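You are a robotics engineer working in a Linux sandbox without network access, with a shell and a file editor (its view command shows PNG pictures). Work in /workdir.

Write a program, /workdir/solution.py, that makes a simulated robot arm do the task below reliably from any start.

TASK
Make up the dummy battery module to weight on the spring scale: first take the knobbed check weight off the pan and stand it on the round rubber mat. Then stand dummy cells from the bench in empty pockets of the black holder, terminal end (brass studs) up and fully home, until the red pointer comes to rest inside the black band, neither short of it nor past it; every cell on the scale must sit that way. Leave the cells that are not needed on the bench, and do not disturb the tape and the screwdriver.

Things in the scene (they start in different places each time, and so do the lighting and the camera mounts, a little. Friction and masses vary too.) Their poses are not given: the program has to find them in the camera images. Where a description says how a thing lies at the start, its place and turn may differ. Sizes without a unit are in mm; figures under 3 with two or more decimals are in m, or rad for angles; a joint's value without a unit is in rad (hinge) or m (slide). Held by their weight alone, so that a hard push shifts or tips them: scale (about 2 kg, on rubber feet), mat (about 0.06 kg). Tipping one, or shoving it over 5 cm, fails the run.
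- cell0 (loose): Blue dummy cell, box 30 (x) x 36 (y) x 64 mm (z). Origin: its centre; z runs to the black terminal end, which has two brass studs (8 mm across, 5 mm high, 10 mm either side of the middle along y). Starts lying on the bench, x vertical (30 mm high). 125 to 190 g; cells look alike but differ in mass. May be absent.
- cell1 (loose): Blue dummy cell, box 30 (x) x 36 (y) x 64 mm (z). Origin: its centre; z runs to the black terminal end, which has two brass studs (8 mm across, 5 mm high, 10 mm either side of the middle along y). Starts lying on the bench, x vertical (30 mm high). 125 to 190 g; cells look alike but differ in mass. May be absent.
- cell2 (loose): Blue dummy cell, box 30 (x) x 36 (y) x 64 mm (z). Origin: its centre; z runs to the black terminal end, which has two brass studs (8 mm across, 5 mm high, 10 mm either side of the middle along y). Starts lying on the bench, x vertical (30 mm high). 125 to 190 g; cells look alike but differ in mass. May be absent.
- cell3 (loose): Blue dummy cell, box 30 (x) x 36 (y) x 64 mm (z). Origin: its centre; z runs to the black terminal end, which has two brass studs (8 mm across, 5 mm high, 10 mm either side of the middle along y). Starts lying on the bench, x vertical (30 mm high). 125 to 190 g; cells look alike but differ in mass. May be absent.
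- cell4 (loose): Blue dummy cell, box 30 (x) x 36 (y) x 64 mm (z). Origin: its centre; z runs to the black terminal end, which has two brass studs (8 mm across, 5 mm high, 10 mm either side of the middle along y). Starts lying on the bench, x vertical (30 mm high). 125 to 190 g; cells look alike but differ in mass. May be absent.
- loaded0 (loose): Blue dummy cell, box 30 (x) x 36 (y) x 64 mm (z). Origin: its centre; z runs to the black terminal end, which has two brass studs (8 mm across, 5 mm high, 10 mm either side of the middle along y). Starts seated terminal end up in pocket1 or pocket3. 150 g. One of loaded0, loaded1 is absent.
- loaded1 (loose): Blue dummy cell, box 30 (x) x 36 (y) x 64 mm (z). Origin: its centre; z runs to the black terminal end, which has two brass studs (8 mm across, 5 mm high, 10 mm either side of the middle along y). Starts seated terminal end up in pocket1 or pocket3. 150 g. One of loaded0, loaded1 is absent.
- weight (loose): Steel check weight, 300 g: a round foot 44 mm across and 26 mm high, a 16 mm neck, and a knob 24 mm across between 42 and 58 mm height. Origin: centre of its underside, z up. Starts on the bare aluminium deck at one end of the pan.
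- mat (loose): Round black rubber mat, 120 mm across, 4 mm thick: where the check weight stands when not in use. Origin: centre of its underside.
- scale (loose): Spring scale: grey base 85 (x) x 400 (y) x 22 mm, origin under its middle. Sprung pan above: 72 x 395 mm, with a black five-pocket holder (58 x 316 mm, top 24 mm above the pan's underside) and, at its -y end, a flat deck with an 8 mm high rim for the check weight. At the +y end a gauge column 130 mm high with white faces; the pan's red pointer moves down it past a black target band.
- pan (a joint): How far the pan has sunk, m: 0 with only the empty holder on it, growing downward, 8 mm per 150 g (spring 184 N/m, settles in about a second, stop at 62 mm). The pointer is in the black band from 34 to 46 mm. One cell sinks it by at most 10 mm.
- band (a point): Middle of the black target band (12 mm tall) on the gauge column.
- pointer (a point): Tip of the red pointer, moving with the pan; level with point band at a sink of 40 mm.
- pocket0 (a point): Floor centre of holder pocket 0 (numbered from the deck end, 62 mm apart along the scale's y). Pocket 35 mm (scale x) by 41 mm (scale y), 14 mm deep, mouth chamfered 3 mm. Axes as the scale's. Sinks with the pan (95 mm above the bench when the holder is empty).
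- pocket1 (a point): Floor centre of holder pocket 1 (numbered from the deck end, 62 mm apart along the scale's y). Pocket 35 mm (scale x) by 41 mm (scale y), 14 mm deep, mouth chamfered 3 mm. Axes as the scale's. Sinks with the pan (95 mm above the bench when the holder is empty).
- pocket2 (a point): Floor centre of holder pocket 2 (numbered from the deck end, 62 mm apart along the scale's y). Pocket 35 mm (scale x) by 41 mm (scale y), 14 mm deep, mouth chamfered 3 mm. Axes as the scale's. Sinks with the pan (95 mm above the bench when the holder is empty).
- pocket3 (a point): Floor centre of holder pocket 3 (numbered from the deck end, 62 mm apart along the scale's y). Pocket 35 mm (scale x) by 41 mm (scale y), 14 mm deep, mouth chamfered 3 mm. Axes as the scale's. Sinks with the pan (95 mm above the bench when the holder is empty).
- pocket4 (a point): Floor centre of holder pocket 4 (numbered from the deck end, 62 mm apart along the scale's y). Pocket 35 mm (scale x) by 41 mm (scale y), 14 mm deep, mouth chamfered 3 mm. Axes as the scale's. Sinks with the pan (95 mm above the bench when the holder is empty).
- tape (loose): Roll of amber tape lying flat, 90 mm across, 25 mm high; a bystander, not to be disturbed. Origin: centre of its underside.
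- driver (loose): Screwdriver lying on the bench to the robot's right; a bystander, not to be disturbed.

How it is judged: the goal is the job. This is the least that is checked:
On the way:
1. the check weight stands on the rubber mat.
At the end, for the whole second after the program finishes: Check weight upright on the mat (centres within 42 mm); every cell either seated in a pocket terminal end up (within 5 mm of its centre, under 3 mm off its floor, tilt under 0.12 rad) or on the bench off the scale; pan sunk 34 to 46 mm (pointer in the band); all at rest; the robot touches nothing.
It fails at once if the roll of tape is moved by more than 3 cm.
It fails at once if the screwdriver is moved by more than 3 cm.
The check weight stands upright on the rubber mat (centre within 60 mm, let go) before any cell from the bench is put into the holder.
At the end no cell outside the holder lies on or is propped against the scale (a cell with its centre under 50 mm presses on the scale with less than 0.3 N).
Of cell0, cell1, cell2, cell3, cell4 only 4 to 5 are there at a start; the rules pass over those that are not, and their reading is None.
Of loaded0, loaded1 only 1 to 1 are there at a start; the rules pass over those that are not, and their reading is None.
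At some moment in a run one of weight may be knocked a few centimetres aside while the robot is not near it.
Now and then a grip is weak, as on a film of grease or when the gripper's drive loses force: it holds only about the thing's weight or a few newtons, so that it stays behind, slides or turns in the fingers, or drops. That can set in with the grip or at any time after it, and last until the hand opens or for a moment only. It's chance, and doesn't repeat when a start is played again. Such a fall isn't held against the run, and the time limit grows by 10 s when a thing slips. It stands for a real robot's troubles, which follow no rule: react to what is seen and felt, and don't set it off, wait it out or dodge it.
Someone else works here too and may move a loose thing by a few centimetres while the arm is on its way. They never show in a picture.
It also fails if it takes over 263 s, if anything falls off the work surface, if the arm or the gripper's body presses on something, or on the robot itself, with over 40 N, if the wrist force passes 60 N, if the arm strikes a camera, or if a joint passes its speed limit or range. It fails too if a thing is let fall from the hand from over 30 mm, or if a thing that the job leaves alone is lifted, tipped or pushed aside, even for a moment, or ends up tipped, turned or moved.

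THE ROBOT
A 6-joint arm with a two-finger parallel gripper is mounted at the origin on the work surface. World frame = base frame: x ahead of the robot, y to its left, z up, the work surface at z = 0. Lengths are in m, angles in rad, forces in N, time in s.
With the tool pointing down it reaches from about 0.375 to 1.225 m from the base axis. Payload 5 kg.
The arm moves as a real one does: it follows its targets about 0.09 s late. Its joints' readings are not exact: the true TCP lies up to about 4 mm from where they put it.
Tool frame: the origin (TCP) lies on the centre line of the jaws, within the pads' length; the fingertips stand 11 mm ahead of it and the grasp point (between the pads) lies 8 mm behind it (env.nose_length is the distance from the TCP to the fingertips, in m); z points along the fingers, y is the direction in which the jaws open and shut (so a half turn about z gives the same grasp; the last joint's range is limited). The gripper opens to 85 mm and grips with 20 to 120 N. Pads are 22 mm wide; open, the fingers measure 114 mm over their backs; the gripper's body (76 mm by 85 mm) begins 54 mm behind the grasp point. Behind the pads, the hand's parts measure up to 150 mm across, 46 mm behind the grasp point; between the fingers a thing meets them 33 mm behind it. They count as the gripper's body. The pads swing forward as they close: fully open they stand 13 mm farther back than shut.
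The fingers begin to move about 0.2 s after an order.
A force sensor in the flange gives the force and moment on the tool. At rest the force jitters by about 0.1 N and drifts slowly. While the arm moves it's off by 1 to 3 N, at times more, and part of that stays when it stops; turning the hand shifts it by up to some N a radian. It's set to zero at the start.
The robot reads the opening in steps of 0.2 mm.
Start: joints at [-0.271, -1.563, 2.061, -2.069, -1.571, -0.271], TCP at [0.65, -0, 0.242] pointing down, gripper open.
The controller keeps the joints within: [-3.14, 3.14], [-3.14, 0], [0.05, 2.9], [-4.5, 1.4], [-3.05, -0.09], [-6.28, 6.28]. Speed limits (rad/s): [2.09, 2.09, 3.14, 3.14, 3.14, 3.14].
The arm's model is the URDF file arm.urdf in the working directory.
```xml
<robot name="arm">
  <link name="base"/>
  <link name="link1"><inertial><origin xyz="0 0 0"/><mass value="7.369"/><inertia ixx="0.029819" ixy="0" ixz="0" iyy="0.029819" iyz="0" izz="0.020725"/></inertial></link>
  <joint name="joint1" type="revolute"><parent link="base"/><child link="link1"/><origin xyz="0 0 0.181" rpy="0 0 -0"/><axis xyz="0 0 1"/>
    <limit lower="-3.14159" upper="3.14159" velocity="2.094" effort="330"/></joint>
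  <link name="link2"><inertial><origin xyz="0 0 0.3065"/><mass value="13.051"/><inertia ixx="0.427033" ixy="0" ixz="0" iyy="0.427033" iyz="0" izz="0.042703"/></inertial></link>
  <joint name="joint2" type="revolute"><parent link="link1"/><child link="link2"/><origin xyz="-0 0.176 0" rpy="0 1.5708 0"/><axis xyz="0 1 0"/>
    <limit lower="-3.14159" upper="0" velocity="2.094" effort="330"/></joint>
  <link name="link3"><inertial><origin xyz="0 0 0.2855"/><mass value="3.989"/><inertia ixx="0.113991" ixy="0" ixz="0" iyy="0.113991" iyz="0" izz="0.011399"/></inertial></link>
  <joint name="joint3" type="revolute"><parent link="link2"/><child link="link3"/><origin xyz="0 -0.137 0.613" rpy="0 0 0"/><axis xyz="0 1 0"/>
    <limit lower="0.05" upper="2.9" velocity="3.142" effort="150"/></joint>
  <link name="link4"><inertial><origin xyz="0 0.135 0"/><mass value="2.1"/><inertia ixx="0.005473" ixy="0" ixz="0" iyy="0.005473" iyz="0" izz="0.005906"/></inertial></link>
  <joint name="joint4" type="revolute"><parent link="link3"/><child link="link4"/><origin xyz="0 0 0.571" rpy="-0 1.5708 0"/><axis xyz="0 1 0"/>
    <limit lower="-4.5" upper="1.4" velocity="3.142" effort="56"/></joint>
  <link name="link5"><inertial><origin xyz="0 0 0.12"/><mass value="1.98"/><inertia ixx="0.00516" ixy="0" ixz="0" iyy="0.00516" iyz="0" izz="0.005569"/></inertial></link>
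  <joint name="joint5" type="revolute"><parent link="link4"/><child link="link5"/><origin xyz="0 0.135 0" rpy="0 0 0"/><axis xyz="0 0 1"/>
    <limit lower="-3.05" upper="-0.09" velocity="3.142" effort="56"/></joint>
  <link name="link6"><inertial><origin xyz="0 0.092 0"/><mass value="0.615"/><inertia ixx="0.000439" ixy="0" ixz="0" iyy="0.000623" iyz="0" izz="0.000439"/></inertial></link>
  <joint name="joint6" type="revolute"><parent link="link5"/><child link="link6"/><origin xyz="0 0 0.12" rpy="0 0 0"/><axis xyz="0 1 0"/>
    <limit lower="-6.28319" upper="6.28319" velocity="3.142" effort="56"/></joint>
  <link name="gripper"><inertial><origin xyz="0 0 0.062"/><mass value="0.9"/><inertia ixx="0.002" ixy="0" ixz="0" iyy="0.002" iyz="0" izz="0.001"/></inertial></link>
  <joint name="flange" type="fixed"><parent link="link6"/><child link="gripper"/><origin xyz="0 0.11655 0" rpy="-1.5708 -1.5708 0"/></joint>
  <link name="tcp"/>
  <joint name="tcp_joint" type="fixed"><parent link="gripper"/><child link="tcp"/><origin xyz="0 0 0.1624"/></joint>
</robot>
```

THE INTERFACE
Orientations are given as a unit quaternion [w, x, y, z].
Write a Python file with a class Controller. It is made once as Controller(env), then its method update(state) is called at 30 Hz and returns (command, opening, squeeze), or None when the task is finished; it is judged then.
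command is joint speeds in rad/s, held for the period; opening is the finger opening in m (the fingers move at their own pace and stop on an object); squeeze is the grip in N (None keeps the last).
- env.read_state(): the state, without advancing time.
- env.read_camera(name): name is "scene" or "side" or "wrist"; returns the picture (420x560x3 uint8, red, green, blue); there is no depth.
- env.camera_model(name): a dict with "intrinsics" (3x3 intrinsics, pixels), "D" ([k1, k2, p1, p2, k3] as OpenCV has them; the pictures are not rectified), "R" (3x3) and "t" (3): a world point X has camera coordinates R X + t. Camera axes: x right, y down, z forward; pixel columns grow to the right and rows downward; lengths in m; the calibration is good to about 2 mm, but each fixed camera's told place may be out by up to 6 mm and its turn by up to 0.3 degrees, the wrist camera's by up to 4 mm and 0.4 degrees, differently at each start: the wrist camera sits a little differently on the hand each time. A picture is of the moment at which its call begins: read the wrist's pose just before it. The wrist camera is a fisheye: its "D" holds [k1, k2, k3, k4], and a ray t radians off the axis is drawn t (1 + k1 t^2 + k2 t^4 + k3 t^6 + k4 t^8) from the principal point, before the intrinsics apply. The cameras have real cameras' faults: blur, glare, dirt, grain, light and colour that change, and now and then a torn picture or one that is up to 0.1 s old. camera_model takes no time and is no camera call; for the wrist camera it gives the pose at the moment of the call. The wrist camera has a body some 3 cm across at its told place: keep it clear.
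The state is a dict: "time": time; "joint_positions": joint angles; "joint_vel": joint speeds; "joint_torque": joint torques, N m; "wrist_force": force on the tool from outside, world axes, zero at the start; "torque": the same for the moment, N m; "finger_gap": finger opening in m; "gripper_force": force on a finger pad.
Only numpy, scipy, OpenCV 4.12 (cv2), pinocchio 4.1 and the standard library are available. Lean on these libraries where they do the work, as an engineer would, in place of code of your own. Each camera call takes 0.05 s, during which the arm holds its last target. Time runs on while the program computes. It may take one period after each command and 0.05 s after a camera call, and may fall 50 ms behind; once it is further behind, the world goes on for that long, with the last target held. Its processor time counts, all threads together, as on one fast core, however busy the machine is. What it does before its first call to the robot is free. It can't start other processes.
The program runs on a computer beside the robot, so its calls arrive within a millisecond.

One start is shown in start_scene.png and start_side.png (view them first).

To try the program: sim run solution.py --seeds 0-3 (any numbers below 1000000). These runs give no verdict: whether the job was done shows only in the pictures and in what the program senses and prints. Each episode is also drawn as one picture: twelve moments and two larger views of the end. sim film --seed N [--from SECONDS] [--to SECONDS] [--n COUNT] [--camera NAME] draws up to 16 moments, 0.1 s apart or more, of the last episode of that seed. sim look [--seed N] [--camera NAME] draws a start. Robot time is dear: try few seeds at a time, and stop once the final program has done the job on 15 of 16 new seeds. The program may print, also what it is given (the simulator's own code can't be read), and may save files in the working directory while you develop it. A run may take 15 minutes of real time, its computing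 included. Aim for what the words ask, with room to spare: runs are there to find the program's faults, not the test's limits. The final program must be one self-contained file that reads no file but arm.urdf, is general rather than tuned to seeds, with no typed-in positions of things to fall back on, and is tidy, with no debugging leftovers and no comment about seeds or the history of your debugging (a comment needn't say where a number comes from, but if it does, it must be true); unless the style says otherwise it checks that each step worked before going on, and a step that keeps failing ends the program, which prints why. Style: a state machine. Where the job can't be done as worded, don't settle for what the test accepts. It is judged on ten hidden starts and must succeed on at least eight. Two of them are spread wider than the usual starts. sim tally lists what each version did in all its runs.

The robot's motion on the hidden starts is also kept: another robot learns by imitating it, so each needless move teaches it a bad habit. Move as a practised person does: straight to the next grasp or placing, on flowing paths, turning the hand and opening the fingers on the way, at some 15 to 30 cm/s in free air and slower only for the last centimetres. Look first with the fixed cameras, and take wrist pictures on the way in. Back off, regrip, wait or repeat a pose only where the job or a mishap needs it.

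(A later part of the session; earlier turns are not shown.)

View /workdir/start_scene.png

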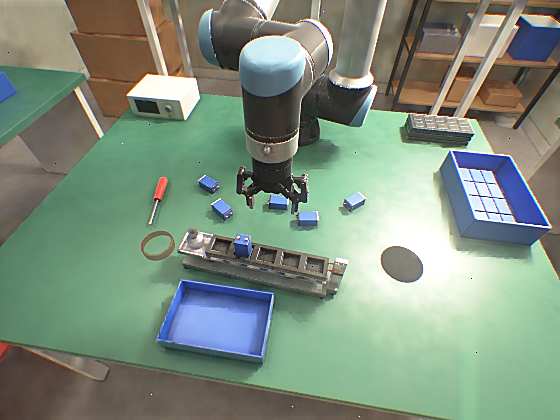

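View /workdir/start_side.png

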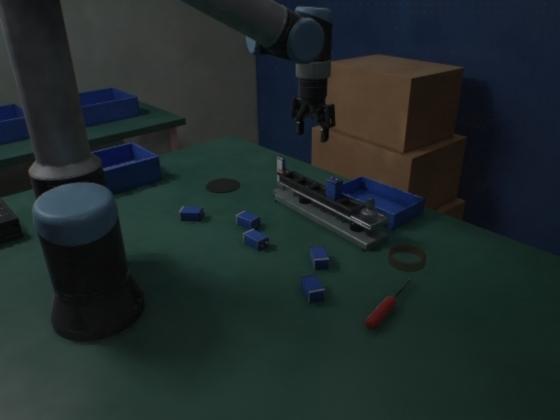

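```bash
cd /workdir && grep -v 'sight_scale\|scale_has' data/run_23083.txt | sed -n '/^ 1[2-9]\./,/^ 4[0-9]/p' | cut -c1-170; echo; sed -n '/^  5\./,/^ 22.0/p' data/run_01527.txt | cut -c1-170
```

View /workdir/pics/film_22_3.png

View /workdir/pics/film_22_2.png

```text
 12.40 > carry seated [1] cells  
 13.73 ## INJECTED drop at 13.7 [545.  52. 121.]
 13.93    fit#38 fit_cell/fit_held_cell [10] q=0.25 [547.5  15.1 115.9] d [ 0.4 -1.3 -0.1] 0.1deg 
 13.93    fit#39 fit_cell/fit_held_cell [10] q=0.23 [548.8  16.3 116.2] d [ 1.7 -0.1  0.2] 2.8deg 
 14.15 > recover seated [1] cells  
 14.15 ## 14.2 s: a thing slipped from the fingers
 14.88 > survey seated [1] cells  
 15.48    fit#56 fit_cell/find_seated [11, 12, 13] q=0.73 [ 640.1 -106.3  121. ] d [-0.2 -0.1 -0.2] 0.5deg 
 15.48    home 1 [-0.2 -0.1 -0.2] tilt 0.5
 15.48    fit#57 fit_cell/find_cells [11, 12, 13] q=0.78 [ 409.2 -274.3   16.4] d [-0.8 -2.8  1. ] 1.9deg 
 15.48    fit#58 fit_cell/find_cells [11, 12, 13] q=0.81 [ 486.6 -211.6   16.1] d [-0.5 -1.4  0.3] 1.5deg 
 15.48    fit#59 fit_cell/find_cells [11, 12, 13] q=0.74 [467.4  -5.3  14.7] d [-1.8 -1.4 -0.4] 2.1deg 
 15.48 > choose seated [1] cells [((409, -274, 16), 0), ((487, -212, 16), 0), ((467, -5, 15), 0), ((572, 54, 15), 1)] 
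 16.16 > reach seated [1] cells  grasp 5.70 lean 20 open 58
 18.14 > grip seated [1] cells  
 18.57 > carry seated [1] cells  
 18.57 > put_down seated [1] cells  
 20.21    fit#74 fit_cell/fit_held_cell [15] q=0.73 [511.  120.5  51.4] d [ 0.3  1.1 -1.7] 0.1deg 
 20.21    fit#75 fit_cell/fit_held_cell [15] q=0.73 [511.  120.7  51.3] d [ 0.3  1.3 -1.9] 0.2deg 
 22.59 ## 22.6 s: a cell had to be put down on the bench
 23.06    fit#76 fit_cell/follow [16] q=0.57 [510.1 120.4  13. ] d [ 0.1  0.4 -2. ] 0.7deg 
 23.06 ## 23.1 s: a thing did not stay as it was put down
 23.06 > survey seated [1] cells  
 24.07    fit#86 fit_cell/find_seated [17, 18, 19] q=0.64 [ 640.2 -106.1  121.2] d [-0.   0.1  0.2] 0.5deg 
 24.07    home 1 [-0.   0.1  0.2] tilt 0.5
 24.07    fit#87 fit_cell/find_cells [17, 18, 19] q=0.84 [ 409.6 -272.5   16.2] d [ 0.4  1.8 -0.2] 0.7deg 
 24.07    fit#88 fit_cell/find_cells [17, 18, 19] q=0.84 [ 486.6 -210.1   16. ] d [-0.   1.5 -0.1] 0.4deg 
 24.07    fit#89 fit_cell/find_cells [17, 18, 19] q=0.74 [468.7  -4.9  14.9] d [1.3 0.4 0.2] 0.1deg 
 24.07 > choose seated [1] cells [((410, -272, 16), 0), ((487, -210, 16), 0), ((469, -5, 15), 0), ((510, 119, 14), 1)] 
 24.73 > reach seated [1] cells  grasp 0.34 lean 45 open 58
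 25.83    fit#97 fit_cell/follow [20] q=0.83 [467.8  -4.2  14.5] d [-0.9  0.6 -0.4] 0.3deg 
 26.62 > grip seated [1] cells  
 27.05 > carry seated [1] cells  
 28.35    fit#98 fit_cell/fit_held_cell [21] q=0.91 [511.6 -78.6 104.5] d [ 0.3 -0.1 -0.5] 0.1deg 
 28.35    fit#99 fit_cell/fit_held_cell [21] q=0.92 [511.5 -78.6 104.7] d [ 0.3 -0.1 -0.3] 0.6deg 
 28.73 > seat seated [1] cells  
 29.68    fit#102 fit_cell/fit_held_cell [23] q=0.84 [ 634.  -167.9  146.5] d [-0.1  0.1 -0. ] 0.1deg 
 29.68    fit#103 fit_cell/fit_held_cell [23] q=0.85 [ 633.7 -167.8  146.6] d [-0.3  0.2  0.1] 0.2deg 
 29.77    fit#105 fit_cell/fit_held_cell [24] q=0.85 [ 634.  -167.8  146.5] d [-0.1  0.   0. ] 0.1deg 
 29.77    fit#106 fit_cell/fit_held_cell [24] q=0.85 [ 633.8 -167.8  146.6] d [-0.2  0.1  0.1] 0.2deg 
 31.23 > weigh seated [1] cells  
 31.47    fit#112 fit_cell/weigh [26] q=0.79 [ 632.3 -168.2  110.1] d [ 1.1 -0.   0.5] 0.6deg 
 31.47    home 0 [1.1 0.1 0.5] tilt 0.4
 31.47 > choose seated [1, 0] cells [((410, -272, 16), 0), ((487, -210, 16), 0), ((510, 119, 14), 1)] 
 31.55 > reach seated [1, 0] cells  grasp 0.57 lean 45 open 58
 33.42    fit#113 fit_cell/follow [27] q=0.77 [ 484.6 -210.7   15.1] d [-1.9 -0.6 -0.9] 0.7deg 
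 34.17 > grip seated [1, 0] cells  
 34.60 > carry seated [1, 0] cells  
 35.73    fit#114 fit_cell/fit_held_cell [28] q=0.88 [ 519.6 -142.2   91.1] d [ 0.1  0.1 -1.3] 0.1deg 
 35.73    fit#115 fit_cell/fit_held_cell [28] q=0.88 [ 519.7 -142.2   90.9] d [ 0.2  0.1 -1.4] 0.2deg 
 36.12 > seat seated [1, 0] cells  
 36.40 ## INJECTED drop at 36.4 [583. -46. 160.]
 36.80 > recover seated [1, 0] cells  
 36.80 ## 36.8 s: a thing slipped from the fingers
 37.53 > survey seated [1, 0] cells  
 38.13    fit#127 fit_cell/find_seated [30, 31, 32] q=0.75 [ 632.9 -168.3  111.1] d [-0.7 -0.4 -0.1] 0.7deg 
 38.13    home 0 [-0.7 -0.4 -0.1] tilt 0.5
 38.13    fit#128 fit_cell/find_seated [30, 31, 32] q=0.75 [ 640.  -106.9  110.7] d [-0.3 -0.6 -0.5] 0.6deg 
 38.13    home 1 [-0.2 -0.6 -0.5] tilt 0.3
 38.13    fit#129 fit_cell/find_cells [30, 31, 32] q=0.83 [ 409.1 -272.2   16. ] d [-0.4  0.3 -0.2] 0.5deg 
 38.13 > choose seated [0, 1] cells [((409, -272, 16), 0), ((509, 118, 15), 1), ((511, -9, 15), 1)] 
 38.98 > reach seated [0, 1] cells  grasp 0.55 lean 45 open 58
 40.84    fit#144 fit_cell/follow [33] q=0.78 [ 406.8 -274.    14.8] d [-2.3 -1.7 -1.2] 0.4deg 

  5.41 ## INJECTED drop at 5.4 [560. 225. 109.]
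  5.78 > recover seated [1] cells  
  5.78 ## 5.8 s: a thing slipped from the fingers
  6.51 > survey seated [1] cells  
  7.11    fit#30 fit_scale/scale_has_moved [4, 5, 6] q=0.72 [651.1  29.1  -0.1] d [1.5 0.9 0.3] 0.7deg sink 7.2
  7.11    fit#31 fit_scale/scale_has_moved [4, 5, 6] q=0.72 [651.   29.2  -0.1] d [1.4 0.9 0.2] 0.7deg sink 7.2
  7.11    fit#39 fit_cell/find_seated [4, 5, 6] q=0.73 [651.7 -33.6 119.6] d [ 0.1  0.1 -0.2] 0.3deg 
  7.11    home 1 [ 0.1  0.1 -0.2] tilt 0.2
  7.11    fit#40 fit_cell/find_cells [4, 5, 6] q=0.79 [ 397.2 -320.6   15. ] d [ 0.2 -0.  -0.1] 0.4deg 
  7.11    fit#41 fit_cell/find_cells [4, 5, 6] q=0.75 [ 490.  -195.9   14.9] d [-0.3  0.4  0.2] 0.2deg 
  7.11    fit#42 fit_cell/find_cells [4, 5, 6] q=0.81 [411.8 142.8  14.9] d [ 0.5  0.6 -0.2] 0.1deg 
  7.11    fit#43 fit_cell/find_cells [4, 5, 6] q=0.67 [529.7 -78.   15.2] d [0.9 2.2 0.1] 4.1deg 
  7.11    fit#44 fit_cell/find_cells [4, 5, 6] q=0.75 [487.7 186.6  13.5] d [ 2.8  1.1 -0.5] 0.4deg 
  7.11    fit#59 locate_weight/search_weight [4, 5, 6] q=0.37 [576.8 241.6   5. ] d [-1.4 -2.2  1. ] 0.0deg 
  7.11    fit#60 locate_weight/search_weight [4, 5, 6] q=0.80 [563.7 226.1  -0.3] d [-0.3  0.1 -0.3] 0.0deg 
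  7.11    fit#61 locate_weight/search_weight [4, 5, 6] q=0.37 [595.7 230.   21.9] d [ 1.2 -0.5 -0.1] 1.1deg 
  7.11    fit#62 locate_weight/search_weight [4, 5, 6] q=0.42 [585.  233.4  22.9] d [-2.3 -0.9  0.9] 3.2deg 
  7.11    fit#63 locate_weight/search_weight [4, 5, 6] q=0.48 [573.6 231.4  21.3] d [ 0.3  1.5 -0.7] 2.6deg 
  7.11    fit#64 locate_weight/search_weight [4, 5, 6] q=0.42 [568.4 235.8  21.1] d [ 1.9  1.4 -0.9] 4.2deg 
  7.11    fit#65 locate_weight/search_weight [4, 5, 6] q=0.40 [565.2 244.   22.1] d [ 0.8 -0.2  0.1] 5.2deg 
  7.11    fit#66 locate_weight/search_weight [4, 5, 6] q=0.37 [584.5 238.3  22.8] d [-0.1 -1.4  0.8] 0.1deg 
  7.11    fit#67 locate_weight/search_weight [4, 5, 6] q=0.40 [563.3 236.7  21.5] d [ 0.3  0.9 -0.5] 6.0deg 
  7.11    fit#68 locate_weight/search_weight [4, 5, 6] q=0.42 [557.5 237.6  21.6] d [ 1.3  0.2 -0.4] 0.8deg 
  7.11    fit#69 locate_weight/search_weight [4, 5, 6] q=0.38 [567.2 231.1  22.4] d [-0.5 -0.2  0.4] 0.8deg 
  7.11    fit#70 locate_weight/search_weight [4, 5, 6] q=0.43 [547.2 221.7  21.7] d [ 0.2  0.2 -0.3] 2.3deg 
  7.11    fit#71 locate_weight/search_weight [4, 5, 6] q=0.43 [533.7 211.1  20.9] d [ 0.5  0.9 -1.1] 4.4deg 
  7.11    fit#72 locate_weight/search_weight [4, 5, 6] q=0.50 [539.5 204.   21.8] d [-0.2 -0.2 -0.2] 0.1deg 
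  7.11    fit#73 locate_weight/search_weight [4, 5, 6] q=0.39 [554.6 210.4  21. ] d [ 0.6  1.8 -1. ] 2.1deg 
  7.11    fit#74 locate_weight/search_weight [4, 5, 6] q=0.37 [547.1 198.   21.9] d [-1.4  0.7 -0.1] 1.6deg 
  7.11    fit#75 locate_weight/search_weight [4, 5, 6] q=0.34 [591.5 204.   22.4] d [-0.  -0.8  0.4] 8.6deg 
  7.11    fit#76 locate_weight/search_weight [4, 5, 6] q=0.41 [596.1 200.4  21.6] d [-0.4  0.7 -0.4] 1.8deg 
  7.11    fit#77 locate_weight/search_weight [4, 5, 6] q=0.41 [602.  203.9  21.9] d [ 0.1 -0.2 -0.1] 7.8deg 
  7.11    fit#78 locate_weight/search_weight [4, 5, 6] q=0.37 [606.9 219.3  22.1] d [0.1 0.1 0.1] 1.6deg 
  7.11    fit#79 locate_weight/search_weight [4, 5, 6] q=0.43 [464.9 155.7   0.6] d [-2.1  1.2  0.6] 0.0deg 
  7.11    fit#80 locate_weight/search_weight [4, 5, 6] q=0.52 [483.4 172.7  22.3] d [-0.6  0.2  0.3] 2.3deg 
  7.11    fit#81 locate_weight/search_weight [4, 5, 6] q=0.44 [492.  180.2  21.5] d [ 0.2  0.9 -0.5] 0.6deg 
  7.11    fit#82 locate_weight/search_weight [4, 5, 6] q=0.46 [486.9 180.7  22.5] d [ 0.1 -0.2  0.5] 0.8deg 
  7.11    fit#83 locate_weight/search_weight [4, 5, 6] q=0.54 [467.5 165.1  22. ] d [-0.5  0.8 -0. ] 0.6deg 
  7.11    fit#84 locate_weight/search_weight [4, 5, 6] q=0.50 [447.9 168.6  21.8] d [-0.1  0.4 -0.2] 1.9deg 
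  7.11    fit#85 locate_weight/search_weight [4, 5, 6] q=0.45 [436.5 197.9  22.2] d [ 0.  -0.3  0.2] 0.4deg 
  7.11    fit#86 locate_weight/search_weight [4, 5, 6] q=0.52 [431.6 191.4  22. ] d [0.1 0.  0. ] 0.0deg 
  7.11    fit#87 locate_weight/search_weight [4, 5, 6] q=0.55 [445.  196.   22.2] d [-0.7  0.2  0.2] 1.9deg 
  7.11    fit#88 locate_weight/search_weight [4, 5, 6] q=0.49 [432.8 178.3  21.9] d [-0.4  0.4 -0.1] 1.5deg 
  7.11    fit#89 locate_weight/search_weight [4, 5, 6] q=0.49 [428.9 166.7  22.1] d [-0.1  0.2  0.1] 0.0deg 
  7.11    fit#90 locate_weight/search_weight [4, 5, 6] q=0.46 [423.6 148.   22.3] d [-0.6  0.3  0.3] 1.7deg 
  7.11    fit#91 locate_weight/search_weight [4, 5, 6] q=0.48 [439.8 135.8  22. ] d [ 0.1  0.1 -0. ] 1.6deg 
  7.11    fit#92 locate_weight/search_weight [4, 5, 6] q=0.49 [454.9 144.9  22.2] d [-0.6  0.2  0.2] 0.4deg 
  7.11    fit#93 locate_weight/search_weight [4, 5, 6] q=0.44 [439.  128.   21.7] d [-0.5  0.7 -0.3] 2.6deg 
  7.11    fit#94 locate_weight/search_weight [4, 5, 6] q=0.51 [449.2 128.2  21.6] d [-0.3  0.9 -0.4] 1.5deg 
  7.11    fit#95 locate_weight/search_weight [4, 5, 6] q=0.50 [452.9 130.   21.9] d [-0.1  0.3 -0.1] 0.1deg 
  7.11    fit#96 locate_weight/search_weight [4, 5, 6] q=0.57 [484.5 152.4  21.6] d [-0.8  0.3 -0.4] 0.7deg 
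  7.11    fit#97 locate_weight/search_weight [4, 5, 6] q=0.49 [492.1 170.8  21.4] d [ 0.3  0.7 -0.6] 2.5deg 
  7.11    fit#98 locate_weight/search_weight [4, 5, 6] q=0.35 [420.2 516.7   0.3] d [-0.3  0.2  0.3] 0.0deg 
  7.11    fit#99 locate_weight/search_weight [4, 5, 6] q=0.38 [449.4 512.1  22. ] d [-0.1  0.1  0. ] 0.0deg 
  7.11    fit#100 locate_weight/search_weight [4, 5, 6] q=0.37 [442.3 521.8  21.9] d [ 0.  -0.1 -0.1] 0.0deg 
  7.11    fit#101 locate_weight/search_weight [4, 5, 6] q=0.34 [446.5 561.   22.1] d [0.2 0.1 0.1] 0.8deg 
  7.11    fit#102 locate_weight/search_weight [4, 5, 6] q=0.41 [450.8 565.9  22.8] d [-0.7  0.6  0.8] 3.5deg 
  7.11    fit#103 locate_weight/search_weight [4, 5, 6] q=0.39 [433.5 567.4  21.7] d [ 0.5 -0.3 -0.3] 1.3deg 
  7.11    fit#104 locate_weight/search_weight [4, 5, 6] q=0.32 [418.3 531.4  21.8] d [-0.2 -0.3 -0.2] 0.9deg 
  7.11    fit#105 locate_weight/search_weight [4, 5, 6] q=0.33 [423.9 557.8  22.2] d [-0.1 -0.   0.2] 0.4deg 
  7.11    fit#106 locate_weight/search_weight [4, 5, 6] q=0.39 [406.5 538.3  21.9] d [-0.1 -0.1 -0.1] 0.4deg 
  7.11    fit#107 locate_weight/search_weight [4, 5, 6] q=0.37 [403.  530.5  21.9] d [-0.2 -0.3 -0.1] 1.9deg 
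  7.11    fit#108 locate_weight/search_weight [4, 5, 6] q=0.40 [408.4 526.6  21.7] d [ 0.4 -0.4 -0.3] 1.9deg 
  7.11    fit#109 locate_weight/search_weight [4, 5, 6] q=0.43 [408.8 539.5  22.3] d [-0.4 -0.2  0.3] 1.2deg 
  7.11    fit#110 locate_weight/search_weight [4, 5, 6] q=0.41 [408.9 527.5  21.5] d [ 0.7 -0.2 -0.5] 4.1deg 
  7.11    fit#111 locate_weight/search_weight [4, 5, 6] q=0.34 [413.5 494.7  22. ] d [-0.  0. -0.] 1.1deg 
  7.11    fit#112 locate_weight/search_weight [4, 5, 6] q=0.37 [428.5 528.2  22.1] d [-0.5 -0.1  0.1] 2.1deg 
  7.11    fit#113 locate_weight/search_weight [4, 5, 6] q=0.30 [429.9 528.5  21.9] d [-0.1  0.2 -0.1] 0.4deg 
  7.11    fit#114 locate_weight/search_weight [4, 5, 6] q=0.29 [431.9 494.5  21.9] d [-0.1 -0.1 -0.1] 1.5deg 
  7.11    fit#115 locate_weight/search_weight [4, 5, 6] q=0.39 [437.4 499.3  22. ] d [ 0.1  0.2 -0. ] 0.1deg 
  7.11    fit#116 locate_weight/search_weight [4, 5, 6] q=0.33 [442.1 505.4  22.2] d [-0.2  0.2  0.2] 2.3deg 
  7.11 > choose seated [1] cells [((397, -321, 15), 0), ((490, -196, 15), 0), ((412, 143, 15), 0), ((530, -78, 15), 0), ((488, 187, 14), 0)] 
 10.09 > reach seated [1] cells  grasp 0.00 lean 0 open 54
 10.79    fit#117 locate_weight/follow [7] q=0.76 [562.4 225.9  -0.5] d [ 0.3 -0.2 -0.2] 0.0deg 
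 11.57 > grip seated [1] cells  
 12.07 > put_down seated [1] cells  
 12.97    fit#118 fit_held_weight/measure_held [8] q=0.79 [557.4 348.9  42. ] d [-0.   0.2 -0. ] 0.0deg 
 12.97    fit#119 fit_held_weight/measure_held [8] q=0.76 [556.7 349.   40.4] d [-0.8  0.3  4.4] 0.0deg 
 12.97    fit#120 fit_held_weight/measure_held [8] q=0.59 [554.3 348.6  31.8] d [-3.2 -0.1  1.8] 0.0deg 
 12.97    fit#121 fit_held_weight/measure_held [8] q=0.48 [558.5 348.9  24.8] d [1.1 0.1 0.9] 0.0deg 
 12.97    fit#122 fit_mat/put_down [8] q=0.73 [545.4 378.4   0. ] d [-11.7  22.3   0. ] 0.0deg 
 14.36    fit#123 fit_cell/find_cells [9, 10, 11] q=0.80 [ 397.1 -320.7   15.1] d [-0.1 -0.1  0. ] 0.0deg 
 14.36    fit#124 fit_cell/find_cells [9, 10, 11] q=0.82 [ 489.6 -195.5   14.9] d [-0.4  0.4 -0. ] 0.3deg 
 14.36    fit#125 fit_cell/find_cells [9, 10, 11] q=0.74 [412.9 143.4  14.2] d [ 1.1  0.6 -0.7] 2.7deg 
 14.36    fit#126 fit_cell/find_cells [9, 10, 11] q=0.77 [528.9 -77.4  15.2] d [-0.8  0.6  0.1] 1.6deg 
 14.36    fit#127 fit_cell/find_cells [9, 10, 11] q=0.76 [488.5 186.2  13.9] d [ 0.8 -0.4  0.4] 0.7deg 
 15.53    fit#142 locate_weight/follow [12] q=0.81 [545.2 378.1   4.5] d [-0.  -0.3  0.5] 0.0deg 
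 15.53 > choose seated [1] cells [((397, -321, 15), 0), ((490, -196, 15), 0), ((413, 143, 14), 0), ((529, -77, 15), 0), ((489, 186, 14), 0)] 
 15.61 > reach seated [1] cells  grasp 0.70 lean 45 open 58
 17.91    fit#143 fit_cell/follow [13] q=0.87 [487.3 186.4  13.8] d [-1.2  0.2 -0.1] 0.7deg 
 18.69 > grip seated [1] cells  
 19.12 > carry seated [1] cells  
 20.09    fit#144 fit_cell/fit_held_cell [14] q=0.89 [513.9 103.9  82.6] d [-0.  -0.3 -0.6] 0.2deg 
 20.09    fit#145 fit_cell/fit_held_cell [14] q=0.91 [513.9 104.   82.9] d [-0.  -0.2 -0.3] 0.9deg 
 20.51    fit#146 fit_scale/scale_has_moved [15] q=0.89 [650.1  28.   -0.7] d [ 0.5 -0.2 -0.4] 0.4deg sink 6.7
 20.51    fit#147 fit_scale/scale_has_moved [15] q=0.89 [650.2  27.9  -0.7] d [ 0.5 -0.3 -0.3] 0.5deg sink 6.6
 20.51 > seat seated [1] cells  
 20.99 ## INJECTED drop at 21.0 [626. -96. 163.]
 21.46    fit#148 fit_cell/fit_held_cell [16] q=0.18 [654.1 -95.8 145.4] d [0.  0.1 0.1] 0.0deg 
 21.46    fit#149 fit_cell/fit_held_cell [16] q=0.21 [653.8 -95.7 146.4] d [-0.3  0.2  1. ] 2.0deg 
 21.46    fit#157 fit_scale/sight_scale [16] q=0.42 [651.4  26.5  -8.9] d [ 1.8 -1.7 -8.5] 0.2deg sink 11.6
 21.54    fit#158 fit_cell/fit_held_cell [17] q=0.18 [654.2 -95.5 145.6] d [0.1 0.3 0.2] 0.0deg 
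 21.54    fit#159 fit_cell/fit_held_cell [17] q=0.20 [653.7 -95.6 146.5] d [-0.4  0.2  1.1] 2.1deg 
 21.54    fit#167 fit_scale/sight_scale [17] q=0.42 [651.4  26.5  -9. ] d [ 1.8 -1.7 -8.6] 0.2deg sink 11.4
 21.62    fit#168 fit_cell/fit_held_cell [18] q=0.18 [654.3 -95.6 145.7] d [0.2 0.2 0.3] 0.0deg 
 21.62    fit#169 fit_cell/fit_held_cell [18] q=0.21 [654.  -95.7 146.4] d [-0.   0.2  1. ] 2.2deg 
 21.62    fit#177 fit_scale/sight_scale [18] q=0.42 [651.5  26.4  -8.3] d [ 1.9 -1.8 -7.9] 0.2deg sink 12.1
 21.71    fit#178 fit_cell/fit_held_cell [19] q=0.18 [654.3 -95.6 145.7] d [0.2 0.2 0.3] 0.0deg 
 21.71    fit#179 fit_cell/fit_held_cell [19] q=0.21 [654.  -95.7 146.4] d [-0.1  0.2  1. ] 2.1deg 
 21.71    fit#187 fit_scale/sight_scale [19] q=0.43 [651.4  26.4  -8.3] d [ 1.8 -1.8 -7.9] 0.2deg sink 12.2
 21.79    fit#188 fit_cell/fit_held_cell [20] q=0.19 [654.3 -95.5 145.7] d [0.2 0.3 0.3] 0.0deg 
 21.79    fit#189 fit_cell/fit_held_cell [20] q=0.21 [653.9 -95.6 146.4] d [-0.2  0.2  1. ] 1.9deg 
 21.79    fit#197 fit_scale/sight_scale [20] q=0.44 [651.4  26.5  -8.7] d [ 1.8 -1.8 -8.3] 0.4deg sink 12.3
 21.88    fit#198 fit_cell/fit_held_cell [21] q=0.22 [654.4 -95.6 145.8] d [0.4 0.3 0.4] 0.1deg 
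 21.88    fit#199 fit_cell/fit_held_cell [21] q=0.23 [653.9 -95.6 146.3] d [-0.2  0.2  0.9] 1.9deg 
 21.88    fit#207 fit_scale/sight_scale [21] q=0.44 [651.2  26.4  -8.7] d [ 1.6 -1.9 -8.3] 0.4deg sink 12.1
 21.96 ## 22.0 s: the cell and its pocket were not seen clearly
 22.82    fit#208 fit_scale/scale_has_moved [22, 23, 24] q=0.66 [649.7  26.3  -1.1] d [ 0.1 -2.  -0.7] 0.2deg sink 7.2
 22.82    fit#209 fit_scale/scale_has_moved [22, 23, 24] q=0.66 [649.7  26.2  -1.1] d [ 0.  -2.1 -0.7] 0.2deg sink 7.1
 22.82 > carry seated [1] cells  
 22.82    fit#217 fit_cell/fit_held_cell [25] q=0.20 [654.5 -95.3 165.9] d [0.5 0.5 0.6] 0.0deg 
 22.82    fit#218 fit_cell/fit_held_cell [25] q=0.22 [654.3 -95.3 166.3] d [0.3 0.4 1. ] 1.3deg 
 22.82    fit#226 fit_scale/scale_has_moved [26] q=0.88 [650.   28.1  -0.7] d [ 0.4 -0.1 -0.3] 0.4deg sink 6.9
 22.82    fit#227 fit_scale/scale_has_moved [26] q=0.87 [650.   28.   -0.6] d [ 0.4 -0.2 -0.3] 0.5deg sink 7.0
 22.82 > seat seated [1] cells  
 24.07    fit#228 fit_cell/fit_held_cell [27] q=0.19 [653.3 -94.5 144.4] d [-0.4  1.2 -1. ] 0.1deg 
 24.07    fit#229 fit_cell/fit_held_cell [27] q=0.19 [653.6 -94.5 143.9] d [-0.1  1.2 -1.5] 0.6deg 
 24.07    fit#237 fit_scale/sight_scale [27] q=0.43 [651.4  26.8  -8.6] d [ 1.7 -1.4 -8.3] 0.4deg sink 13.0
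 24.16    fit#238 fit_cell/fit_held_cell [28] q=0.19 [653.4 -94.5 144.5] d [-0.4  1.2 -1. ] 0.1deg 
 24.16    fit#239 fit_cell/fit_held_cell [28] q=0.20 [653.5 -94.5 144. ] d [-0.3  1.2 -1.4] 0.7deg 
 24.16    fit#247 fit_scale/sight_scale [28] q=0.44 [651.5  26.7  -9.4] d [ 1.9 -1.6 -9.1] 0.4deg sink 12.3
 24.24    fit#248 fit_cell/fit_held_cell [29] q=0.15 [653.3 -95.1 145. ] d [-0.4  0.7 -0.4] 0.0deg 
 24.24    fit#249 fit_cell/fit_held_cell [29] q=0.17 [652.2 -95.1 145.6] d [-1.5  0.6  0.2] 1.6deg 
 24.24    fit#257 fit_scale/sight_scale [29] q=0.44 [651.5  26.8  -9. ] d [ 1.8 -1.5 -8.7] 0.5deg sink 12.7
 24.32    fit#258 fit_cell/fit_held_cell [30] q=0.18 [653.3 -94.5 144.7] d [-0.4  1.2 -0.8] 0.1deg 
 24.32    fit#259 fit_cell/fit_held_cell [30] q=0.18 [653.4 -94.5 144.2] d [-0.3  1.2 -1.2] 0.2deg 
 24.32    fit#267 fit_scale/sight_scale [30] q=0.43 [651.2  26.7  -9. ] d [ 1.5 -1.5 -8.6] 0.4deg sink 12.5
 24.41    fit#268 fit_cell/fit_held_cell [31] q=0.16 [653.5 -94.5 145.1] d [-0.2  1.2 -0.3] 0.1deg 
 24.41    fit#269 fit_cell/fit_held_cell [31] q=0.19 [653.4 -94.5 144.3] d [-0.3  1.2 -1.2] 0.1deg 
 24.41    fit#277 fit_scale/sight_scale [31] q=0.44 [651.3  26.7  -9.4] d [ 1.7 -1.5 -9. ] 0.4deg sink 12.3
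 24.49    fit#278 fit_cell/fit_held_cell [32] q=0.16 [653.4 -94.6 144.7] d [-0.4  1.2 -0.7] 0.1deg 
 24.49    fit#279 fit_cell/fit_held_cell [32] q=0.17 [653.9 -94.7 143.9] d [ 0.2  1.1 -1.6] 0.6deg 
 24.49    fit#287 fit_scale/sight_scale [32] q=0.44 [651.5  26.7  -9.3] d [ 1.9 -1.5 -8.9] 0.4deg sink 12.5
 24.57 ## 24.6 s: the cell and its pocket were not seen clearly
 25.44    fit#288 fit_scale/scale_has_moved [33, 34, 35] q=0.65 [649.7  26.   -0.9] d [ 0.1 -2.2 -0.6] 0.2deg sink 7.3
 25.44    fit#289 fit_scale/scale_has_moved [33, 34, 35] q=0.65 [649.7  25.9  -0.9] d [ 0.1 -2.3 -0.6] 0.2deg sink 7.3
 25.44 > carry seated [1] cells  
 25.44    fit#297 fit_cell/fit_held_cell [36] q=0.15 [653.8 -95.3 165.8] d [0.2 0.3 0.6] 0.0deg 
 25.44    fit#298 fit_cell/fit_held_cell [36] q=0.18 [654.1 -95.4 166.3] d [0.5 0.2 1.1] 1.4deg 
 25.44    fit#306 fit_scale/scale_has_moved [37] q=0.87 [650.   28.1  -0.7] d [ 0.4 -0.1 -0.3] 0.4deg sink 7.0
 25.44    fit#307 fit_scale/scale_has_moved [37] q=0.88 [650.   28.   -0.6] d [ 0.4 -0.2 -0.3] 0.5deg sink 7.0
 25.44 > seat seated [1] cells  
 26.14 ## INJECTED drop at 26.1 [646. -96. 169.]
 26.68    fit#308 fit_cell/fit_held_cell [38] q=0.17 [653.6 -95.6 145.4] d [-0.1  0.1  0.2] 0.0deg 
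 26.68    fit#309 fit_cell/fit_held_cell [38] q=0.22 [652.5 -95.5 143.3] d [-1.2  0.2 -2. ] 0.1deg 
 26.68    fit#317 fit_scale/sight_scale [38] q=0.33 [649.7  26.   -2.4] d [ 0.1 -2.3 -2. ] 0.2deg sink 11.1
 26.76    fit#318 fit_cell/fit_held_cell [39] q=0.20 [653.6 -95.5 145.4] d [-0.1  0.1  0.1] 0.0deg 
 26.76    fit#319 fit_cell/fit_held_cell [39] q=0.21 [653.6 -95.5 145.1] d [-0.1  0.2 -0.2] 0.9deg 
 26.76    fit#327 fit_scale/sight_scale [39] q=0.33 [649.6  26.   -2.3] d [-0.  -2.2 -1.9] 0.2deg sink 11.3
 26.84    fit#328 fit_cell/fit_held_cell [40] q=0.19 [653.6 -95.5 145.4] d [-0.2  0.1  0.1] 0.0deg 
 26.84    fit#329 fit_cell/fit_held_cell [40] q=0.20 [653.6 -95.5 145.2] d [-0.1  0.2 -0.1] 0.7deg 
 26.84    fit#337 fit_scale/sight_scale [40] q=0.32 [649.7  25.8  -2.2] d [ 0.1 -2.4 -1.8] 0.2deg sink 11.2
 26.93    fit#338 fit_cell/fit_held_cell [41] q=0.20 [653.7 -95.6 145.5] d [-0.1  0.1  0.1] 0.0deg 
 26.93    fit#339 fit_cell/fit_held_cell [41] q=0.20 [653.4 -95.6 145.3] d [-0.3  0.1 -0. ] 0.6deg 
 26.93    fit#347 fit_scale/sight_scale [41] q=0.32 [649.7  26.   -2.4] d [ 0.  -2.2 -2. ] 0.2deg sink 11.0
 27.01    fit#348 fit_cell/fit_held_cell [42] q=0.25 [653.9 -94.4 145.6] d [0.1 1.3 0.3] 0.1deg 
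 27.01    fit#349 fit_cell/fit_held_cell [42] q=0.21 [653.6 -95.5 145.2] d [-0.2  0.2 -0.1] 0.8deg 
 27.01    fit#357 fit_scale/sight_scale [42] q=0.28 [649.1  30.9   2.8] d [-0.5  2.6  3.1] 0.8deg sink 5.0
 27.09    fit#358 fit_cell/fit_held_cell [43] q=0.19 [653.6 -95.5 145.4] d [-0.1  0.2  0.1] 0.0deg 
 27.09    fit#359 fit_cell/fit_held_cell [43] q=0.20 [653.6 -95.5 145.2] d [-0.1  0.2 -0.1] 0.8deg 
 27.09    fit#367 fit_scale/sight_scale [43] q=0.29 [649.4  30.8   2.4] d [-0.3  2.6  2.7] 0.8deg sink 5.2
 27.18 ## 27.2 s: the cell and its pocket were not seen clearly
 28.04    fit#368 fit_scale/scale_has_moved [44, 45, 46] q=0.66 [649.7  26.2  -0.9] d [ 0.  -2.  -0.5] 0.2deg sink 7.2
 28.04    fit#369 fit_scale/scale_has_moved [44, 45, 46] q=0.66 [649.7  26.2  -0.8] d [ 0.  -2.1 -0.5] 0.2deg sink 7.3
 28.04 > carry seated [1] cells  
 28.04    fit#377 fit_cell/fit_held_cell [47] q=0.16 [653.3 -95.3 165. ] d [-0.3  0.4  0. ] 0.1deg 
 28.04    fit#378 fit_cell/fit_held_cell [47] q=0.17 [652.7 -95.3 165. ] d [-0.9  0.4 -0.1] 1.0deg 
 28.04    fit#386 fit_scale/scale_has_moved [48] q=0.88 [650.   28.1  -0.7] d [ 0.4 -0.1 -0.3] 0.4deg sink 6.9
 28.04    fit#387 fit_scale/scale_has_moved [48] q=0.88 [650.   28.   -0.7] d [ 0.4 -0.2 -0.3] 0.5deg sink 6.9
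 28.04 > seat seated [1] cells  
 29.30    fit#388 fit_cell/fit_held_cell [49] q=0.13 [654.  -94.3 146. ] d [0.3 1.4 0.3] 0.1deg 
 29.30    fit#389 fit_cell/fit_held_cell [49] q=0.22 [655.4 -94.5 151.3] d [1.6 1.2 5.7] 0.6deg 
 29.30    fit#397 fit_scale/sight_scale [49] q=0.31 [649.7  31.9   1.4] d [0.1 3.7 1.8] 0.7deg sink 5.1
 29.38    fit#398 fit_cell/fit_held_cell [50] q=0.14 [654.2 -94.2 146.1] d [0.4 1.5 0.5] 0.1deg 
 29.38    fit#399 fit_cell/fit_held_cell [50] q=0.13 [653.  -95.6 145.4] d [-0.8  0.1 -0.3] 1.5deg 
 29.38    fit#407 fit_scale/sight_scale [50] q=0.29 [649.6  31.6   1.8] d [-0.   3.4  2.1] 0.8deg sink 4.9
 29.47    fit#408 fit_cell/fit_held_cell [51] q=0.11 [653.6 -95.7 145.6] d [-0.2 -0.  -0. ] 0.0deg 
 29.47    fit#409 fit_cell/fit_held_cell [51] q=0.13 [653.  -95.7 145.4] d [-0.8  0.1 -0.3] 1.5deg 
 29.47    fit#417 fit_scale/sight_scale [51] q=0.30 [648.8  28.6   3. ] d [-0.8  0.4  3.3] 0.7deg sink 5.5
 29.55    fit#418 fit_cell/fit_held_cell [52] q=0.14 [654.3 -94.4 146.2] d [0.5 1.3 0.5] 0.1deg 
 29.55    fit#419 fit_cell/fit_held_cell [52] q=0.21 [656.6 -94.8 150.9] d [2.8 0.9 5.2] 1.0deg 
 29.55    fit#427 fit_scale/sight_scale [52] q=0.29 [649.3  31.7   2.3] d [-0.3  3.5  2.7] 0.8deg sink 4.9
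 29.63    fit#428 fit_cell/fit_held_cell [53] q=0.14 [654.2 -94.3 146.1] d [0.4 1.4 0.4] 0.1deg 
 29.63    fit#429 fit_cell/fit_held_cell [53] q=0.21 [656.7 -94.9 151. ] d [2.9 0.9 5.3] 1.2deg 
 29.63    fit#437 fit_scale/sight_scale [53] q=0.31 [649.5  31.6   2. ] d [-0.1  3.4  2.4] 0.8deg sink 4.9
 29.72    fit#438 fit_cell/fit_held_cell [54] q=0.15 [654.3 -94.3 146.1] d [0.5 1.5 0.5] 0.1deg 
 29.72    fit#439 fit_cell/fit_held_cell [54] q=0.12 [653.  -95.6 145.4] d [-0.8  0.1 -0.3] 1.4deg 
 29.72    fit#447 fit_scale/sight_scale [54] q=0.30 [648.7  27.9   3.2] d [-1.  -0.3  3.5] 0.6deg sink 5.7
 29.80 ## 29.8 s: the cell and its pocket were not seen clearly
 30.67    fit#448 fit_scale/scale_has_moved [55, 56, 57] q=0.66 [649.7  26.4  -1. ] d [ 0.1 -1.9 -0.6] 0.2deg sink 7.2
 30.67    fit#449 fit_scale/scale_has_moved [55, 56, 57] q=0.66 [649.7  26.1  -0.9] d [ 0.1 -2.2 -0.6] 0.2deg sink 7.1
 30.67 > carry seated [1] cells  
 30.67    fit#457 fit_cell/fit_held_cell [58] q=0.14 [653.6 -95.4 165.4] d [0.  0.2 0.1] 0.1deg 
 30.67    fit#458 fit_cell/fit_held_cell [58] q=0.18 [653.4 -95.5 171.5] d [-0.1  0.2  6.2] 3.2deg 
 30.67    fit#466 fit_scale/scale_has_moved [59] q=0.88 [650.   28.1  -0.7] d [ 0.4 -0.1 -0.3] 0.4deg sink 6.9
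 30.67    fit#467 fit_scale/scale_has_moved [59] q=0.88 [650.1  28.   -0.7] d [ 0.5 -0.2 -0.3] 0.5deg sink 6.9
 30.67 > seat seated [1] cells  
 31.92    fit#468 fit_cell/fit_held_cell [60] q=0.14 [654.2 -94.2 146.1] d [0.5 1.5 0.5] 0.1deg 
 31.92    fit#469 fit_cell/fit_held_cell [60] q=0.13 [652.9 -95.6 145.4] d [-0.9  0.1 -0.3] 1.5deg 
 31.92    fit#477 fit_scale/sight_scale [60] q=0.31 [649.8  31.8   1.4] d [0.1 3.6 1.8] 0.7deg sink 4.8
 32.00    fit#478 fit_cell/fit_held_cell [61] q=0.14 [654.3 -94.3 146.1] d [0.5 1.4 0.5] 0.1deg 
 32.00    fit#479 fit_cell/fit_held_cell [61] q=0.19 [654.3 -95.7 152. ] d [ 0.5 -0.   6.3] 2.8deg 
 32.00    fit#487 fit_scale/sight_scale [61] q=0.31 [649.5  31.5   1.8] d [-0.1  3.2  2.2] 0.7deg sink 4.9
 32.08    fit#488 fit_cell/fit_held_cell [62] q=0.11 [653.6 -95.7 145.7] d [-0.2 -0.  -0. ] 0.1deg 
 32.08    fit#489 fit_cell/fit_held_cell [62] q=0.19 [655.7 -95.1 151.4] d [1.9 0.6 5.7] 2.7deg 
 32.08    fit#497 fit_scale/sight_scale [62] q=0.29 [648.8  30.6   3.2] d [-0.9  2.3  3.6] 0.8deg sink 5.3
 32.17    fit#498 fit_cell/fit_held_cell [63] q=0.14 [654.3 -94.2 146.2] d [0.5 1.5 0.4] 0.1deg 
 32.17    fit#499 fit_cell/fit_held_cell [63] q=0.13 [652.9 -95.7 145.4] d [-0.9  0.1 -0.3] 1.5deg 
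 32.17    fit#507 fit_scale/sight_scale [63] q=0.30 [648.9  28.6   2.8] d [-0.7  0.3  3.1] 0.6deg sink 5.5
 32.25    fit#508 fit_cell/fit_held_cell [64] q=0.14 [654.1 -94.3 146.1] d [0.4 1.4 0.4] 0.1deg 
 32.25    fit#509 fit_cell/fit_held_cell [64] q=0.20 [656.1 -95.  151.2] d [2.3 0.8 5.5] 2.2deg 
 32.25    fit#517 fit_scale/sight_scale [64] q=0.30 [649.3  31.    2.4] d [-0.3  2.8  2.7] 0.8deg sink 5.1
 32.33    fit#518 fit_cell/fit_held_cell [65] q=0.15 [654.  -94.4 146.1] d [0.3 1.3 0.4] 0.1deg 
 32.33    fit#519 fit_cell/fit_held_cell [65] q=0.13 [652.8 -95.6 145.5] d [-1.   0.1 -0.2] 1.4deg 
 32.33    fit#527 fit_scale/sight_scale [65] q=0.30 [648.7  28.6   3. ] d [-0.9  0.4  3.3] 0.7deg sink 5.4
 32.42 ## 32.4 s: the cell and its pocket were not seen clearly
 33.28    fit#528 fit_scale/scale_has_moved [66, 67, 68] q=0.66 [649.7  26.4  -1. ] d [ 0.1 -1.9 -0.7] 0.2deg sink 7.1
 33.28    fit#529 fit_scale/scale_has_moved [66, 67, 68] q=0.66 [649.6  26.1  -1. ] d [ 0.  -2.1 -0.6] 0.1deg sink 7.1
 33.28 > carry seated [1] cells  
 33.28    fit#537 fit_cell/fit_held_cell [69] q=0.13 [653.6 -95.4 165.5] d [0.  0.3 0.2] 0.1deg 
 33.28    fit#538 fit_cell/fit_held_cell [69] q=0.18 [653.8 -95.5 171.4] d [0.2 0.2 6.1] 3.4deg 
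 33.28    fit#546 fit_scale/scale_has_moved [70] q=0.88 [650.   28.1  -0.7] d [ 0.4 -0.1 -0.3] 0.4deg sink 6.9
 33.28    fit#547 fit_scale/scale_has_moved [70] q=0.88 [650.1  28.   -0.7] d [ 0.4 -0.2 -0.3] 0.5deg sink 6.9
 33.28 > seat seated [1] cells  
 34.52    fit#548 fit_cell/fit_held_cell [71] q=0.15 [654.3 -94.3 146.2] d [0.5 1.4 0.5] 0.1deg 
 34.52    fit#549 fit_cell/fit_held_cell [71] q=0.12 [652.9 -95.6 145.4] d [-0.9  0.1 -0.2] 1.4deg 
 34.52    fit#557 fit_scale/sight_scale [71] q=0.30 [649.5  31.6   2.1] d [-0.1  3.4  2.4] 0.8deg sink 5.0
 34.60    fit#558 fit_cell/fit_held_cell [72] q=0.14 [654.3 -94.3 146.1] d [0.5 1.4 0.4] 0.1deg 
 34.60    fit#559 fit_cell/fit_held_cell [72] q=0.13 [653.  -95.7 145.4] d [-0.8  0.1 -0.3] 1.4deg 
 34.60    fit#567 fit_scale/sight_scale [72] q=0.30 [649.6  31.5   1.8] d [-0.1  3.2  2.1] 0.8deg sink 4.8
 34.68    fit#568 fit_cell/fit_held_cell [73] q=0.13 [654.1 -94.3 146.1] d [0.3 1.4 0.4] 0.1deg 
 34.68    fit#569 fit_cell/fit_held_cell [73] q=0.20 [656.4 -94.9 151.1] d [2.7 0.8 5.4] 1.8deg 
 34.68    fit#577 fit_scale/sight_scale [73] q=0.31 [649.6  32.    1.6] d [-0.   3.8  2. ] 0.7deg sink 5.0
 34.77    fit#578 fit_cell/fit_held_cell [74] q=0.10 [653.5 -95.6 145.7] d [-0.2  0.1  0.1] 0.1deg 
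 34.77    fit#579 fit_cell/fit_held_cell [74] q=0.18 [651.3 -95.7 142.1] d [-2.5 -0.  -3.6] 0.2deg 
 34.77    fit#587 fit_scale/sight_scale [74] q=0.31 [649.6  31.7   1.7] d [-0.   3.5  2. ] 0.8deg sink 4.9
 34.85    fit#588 fit_cell/fit_held_cell [75] q=0.13 [654.2 -94.4 146.1] d [0.4 1.3 0.4] 0.1deg 
 34.85    fit#589 fit_cell/fit_held_cell [75] q=0.14 [652.9 -95.6 145.5] d [-0.9  0.1 -0.2] 1.3deg 
 34.85    fit#597 fit_scale/sight_scale [75] q=0.31 [649.8  31.9   1.5] d [0.2 3.7 1.8] 0.7deg sink 4.9
 34.93    fit#598 fit_cell/fit_held_cell [76] q=0.13 [654.1 -94.2 146.1] d [0.3 1.5 0.4] 0.1deg 
 34.93    fit#599 fit_cell/fit_held_cell [76] q=0.12 [652.9 -95.6 145.5] d [-0.9  0.1 -0.2] 1.5deg 
 34.93    fit#607 fit_scale/sight_scale [76] q=0.30 [649.5  31.8   1.8] d [-0.1  3.6  2.1] 0.8deg sink 4.9
 35.02 ## 35.0 s: the cell and its pocket were not seen clearly
 35.02 ## Stopped: the cell and its pocket were not seen clearly, 6 times.
```

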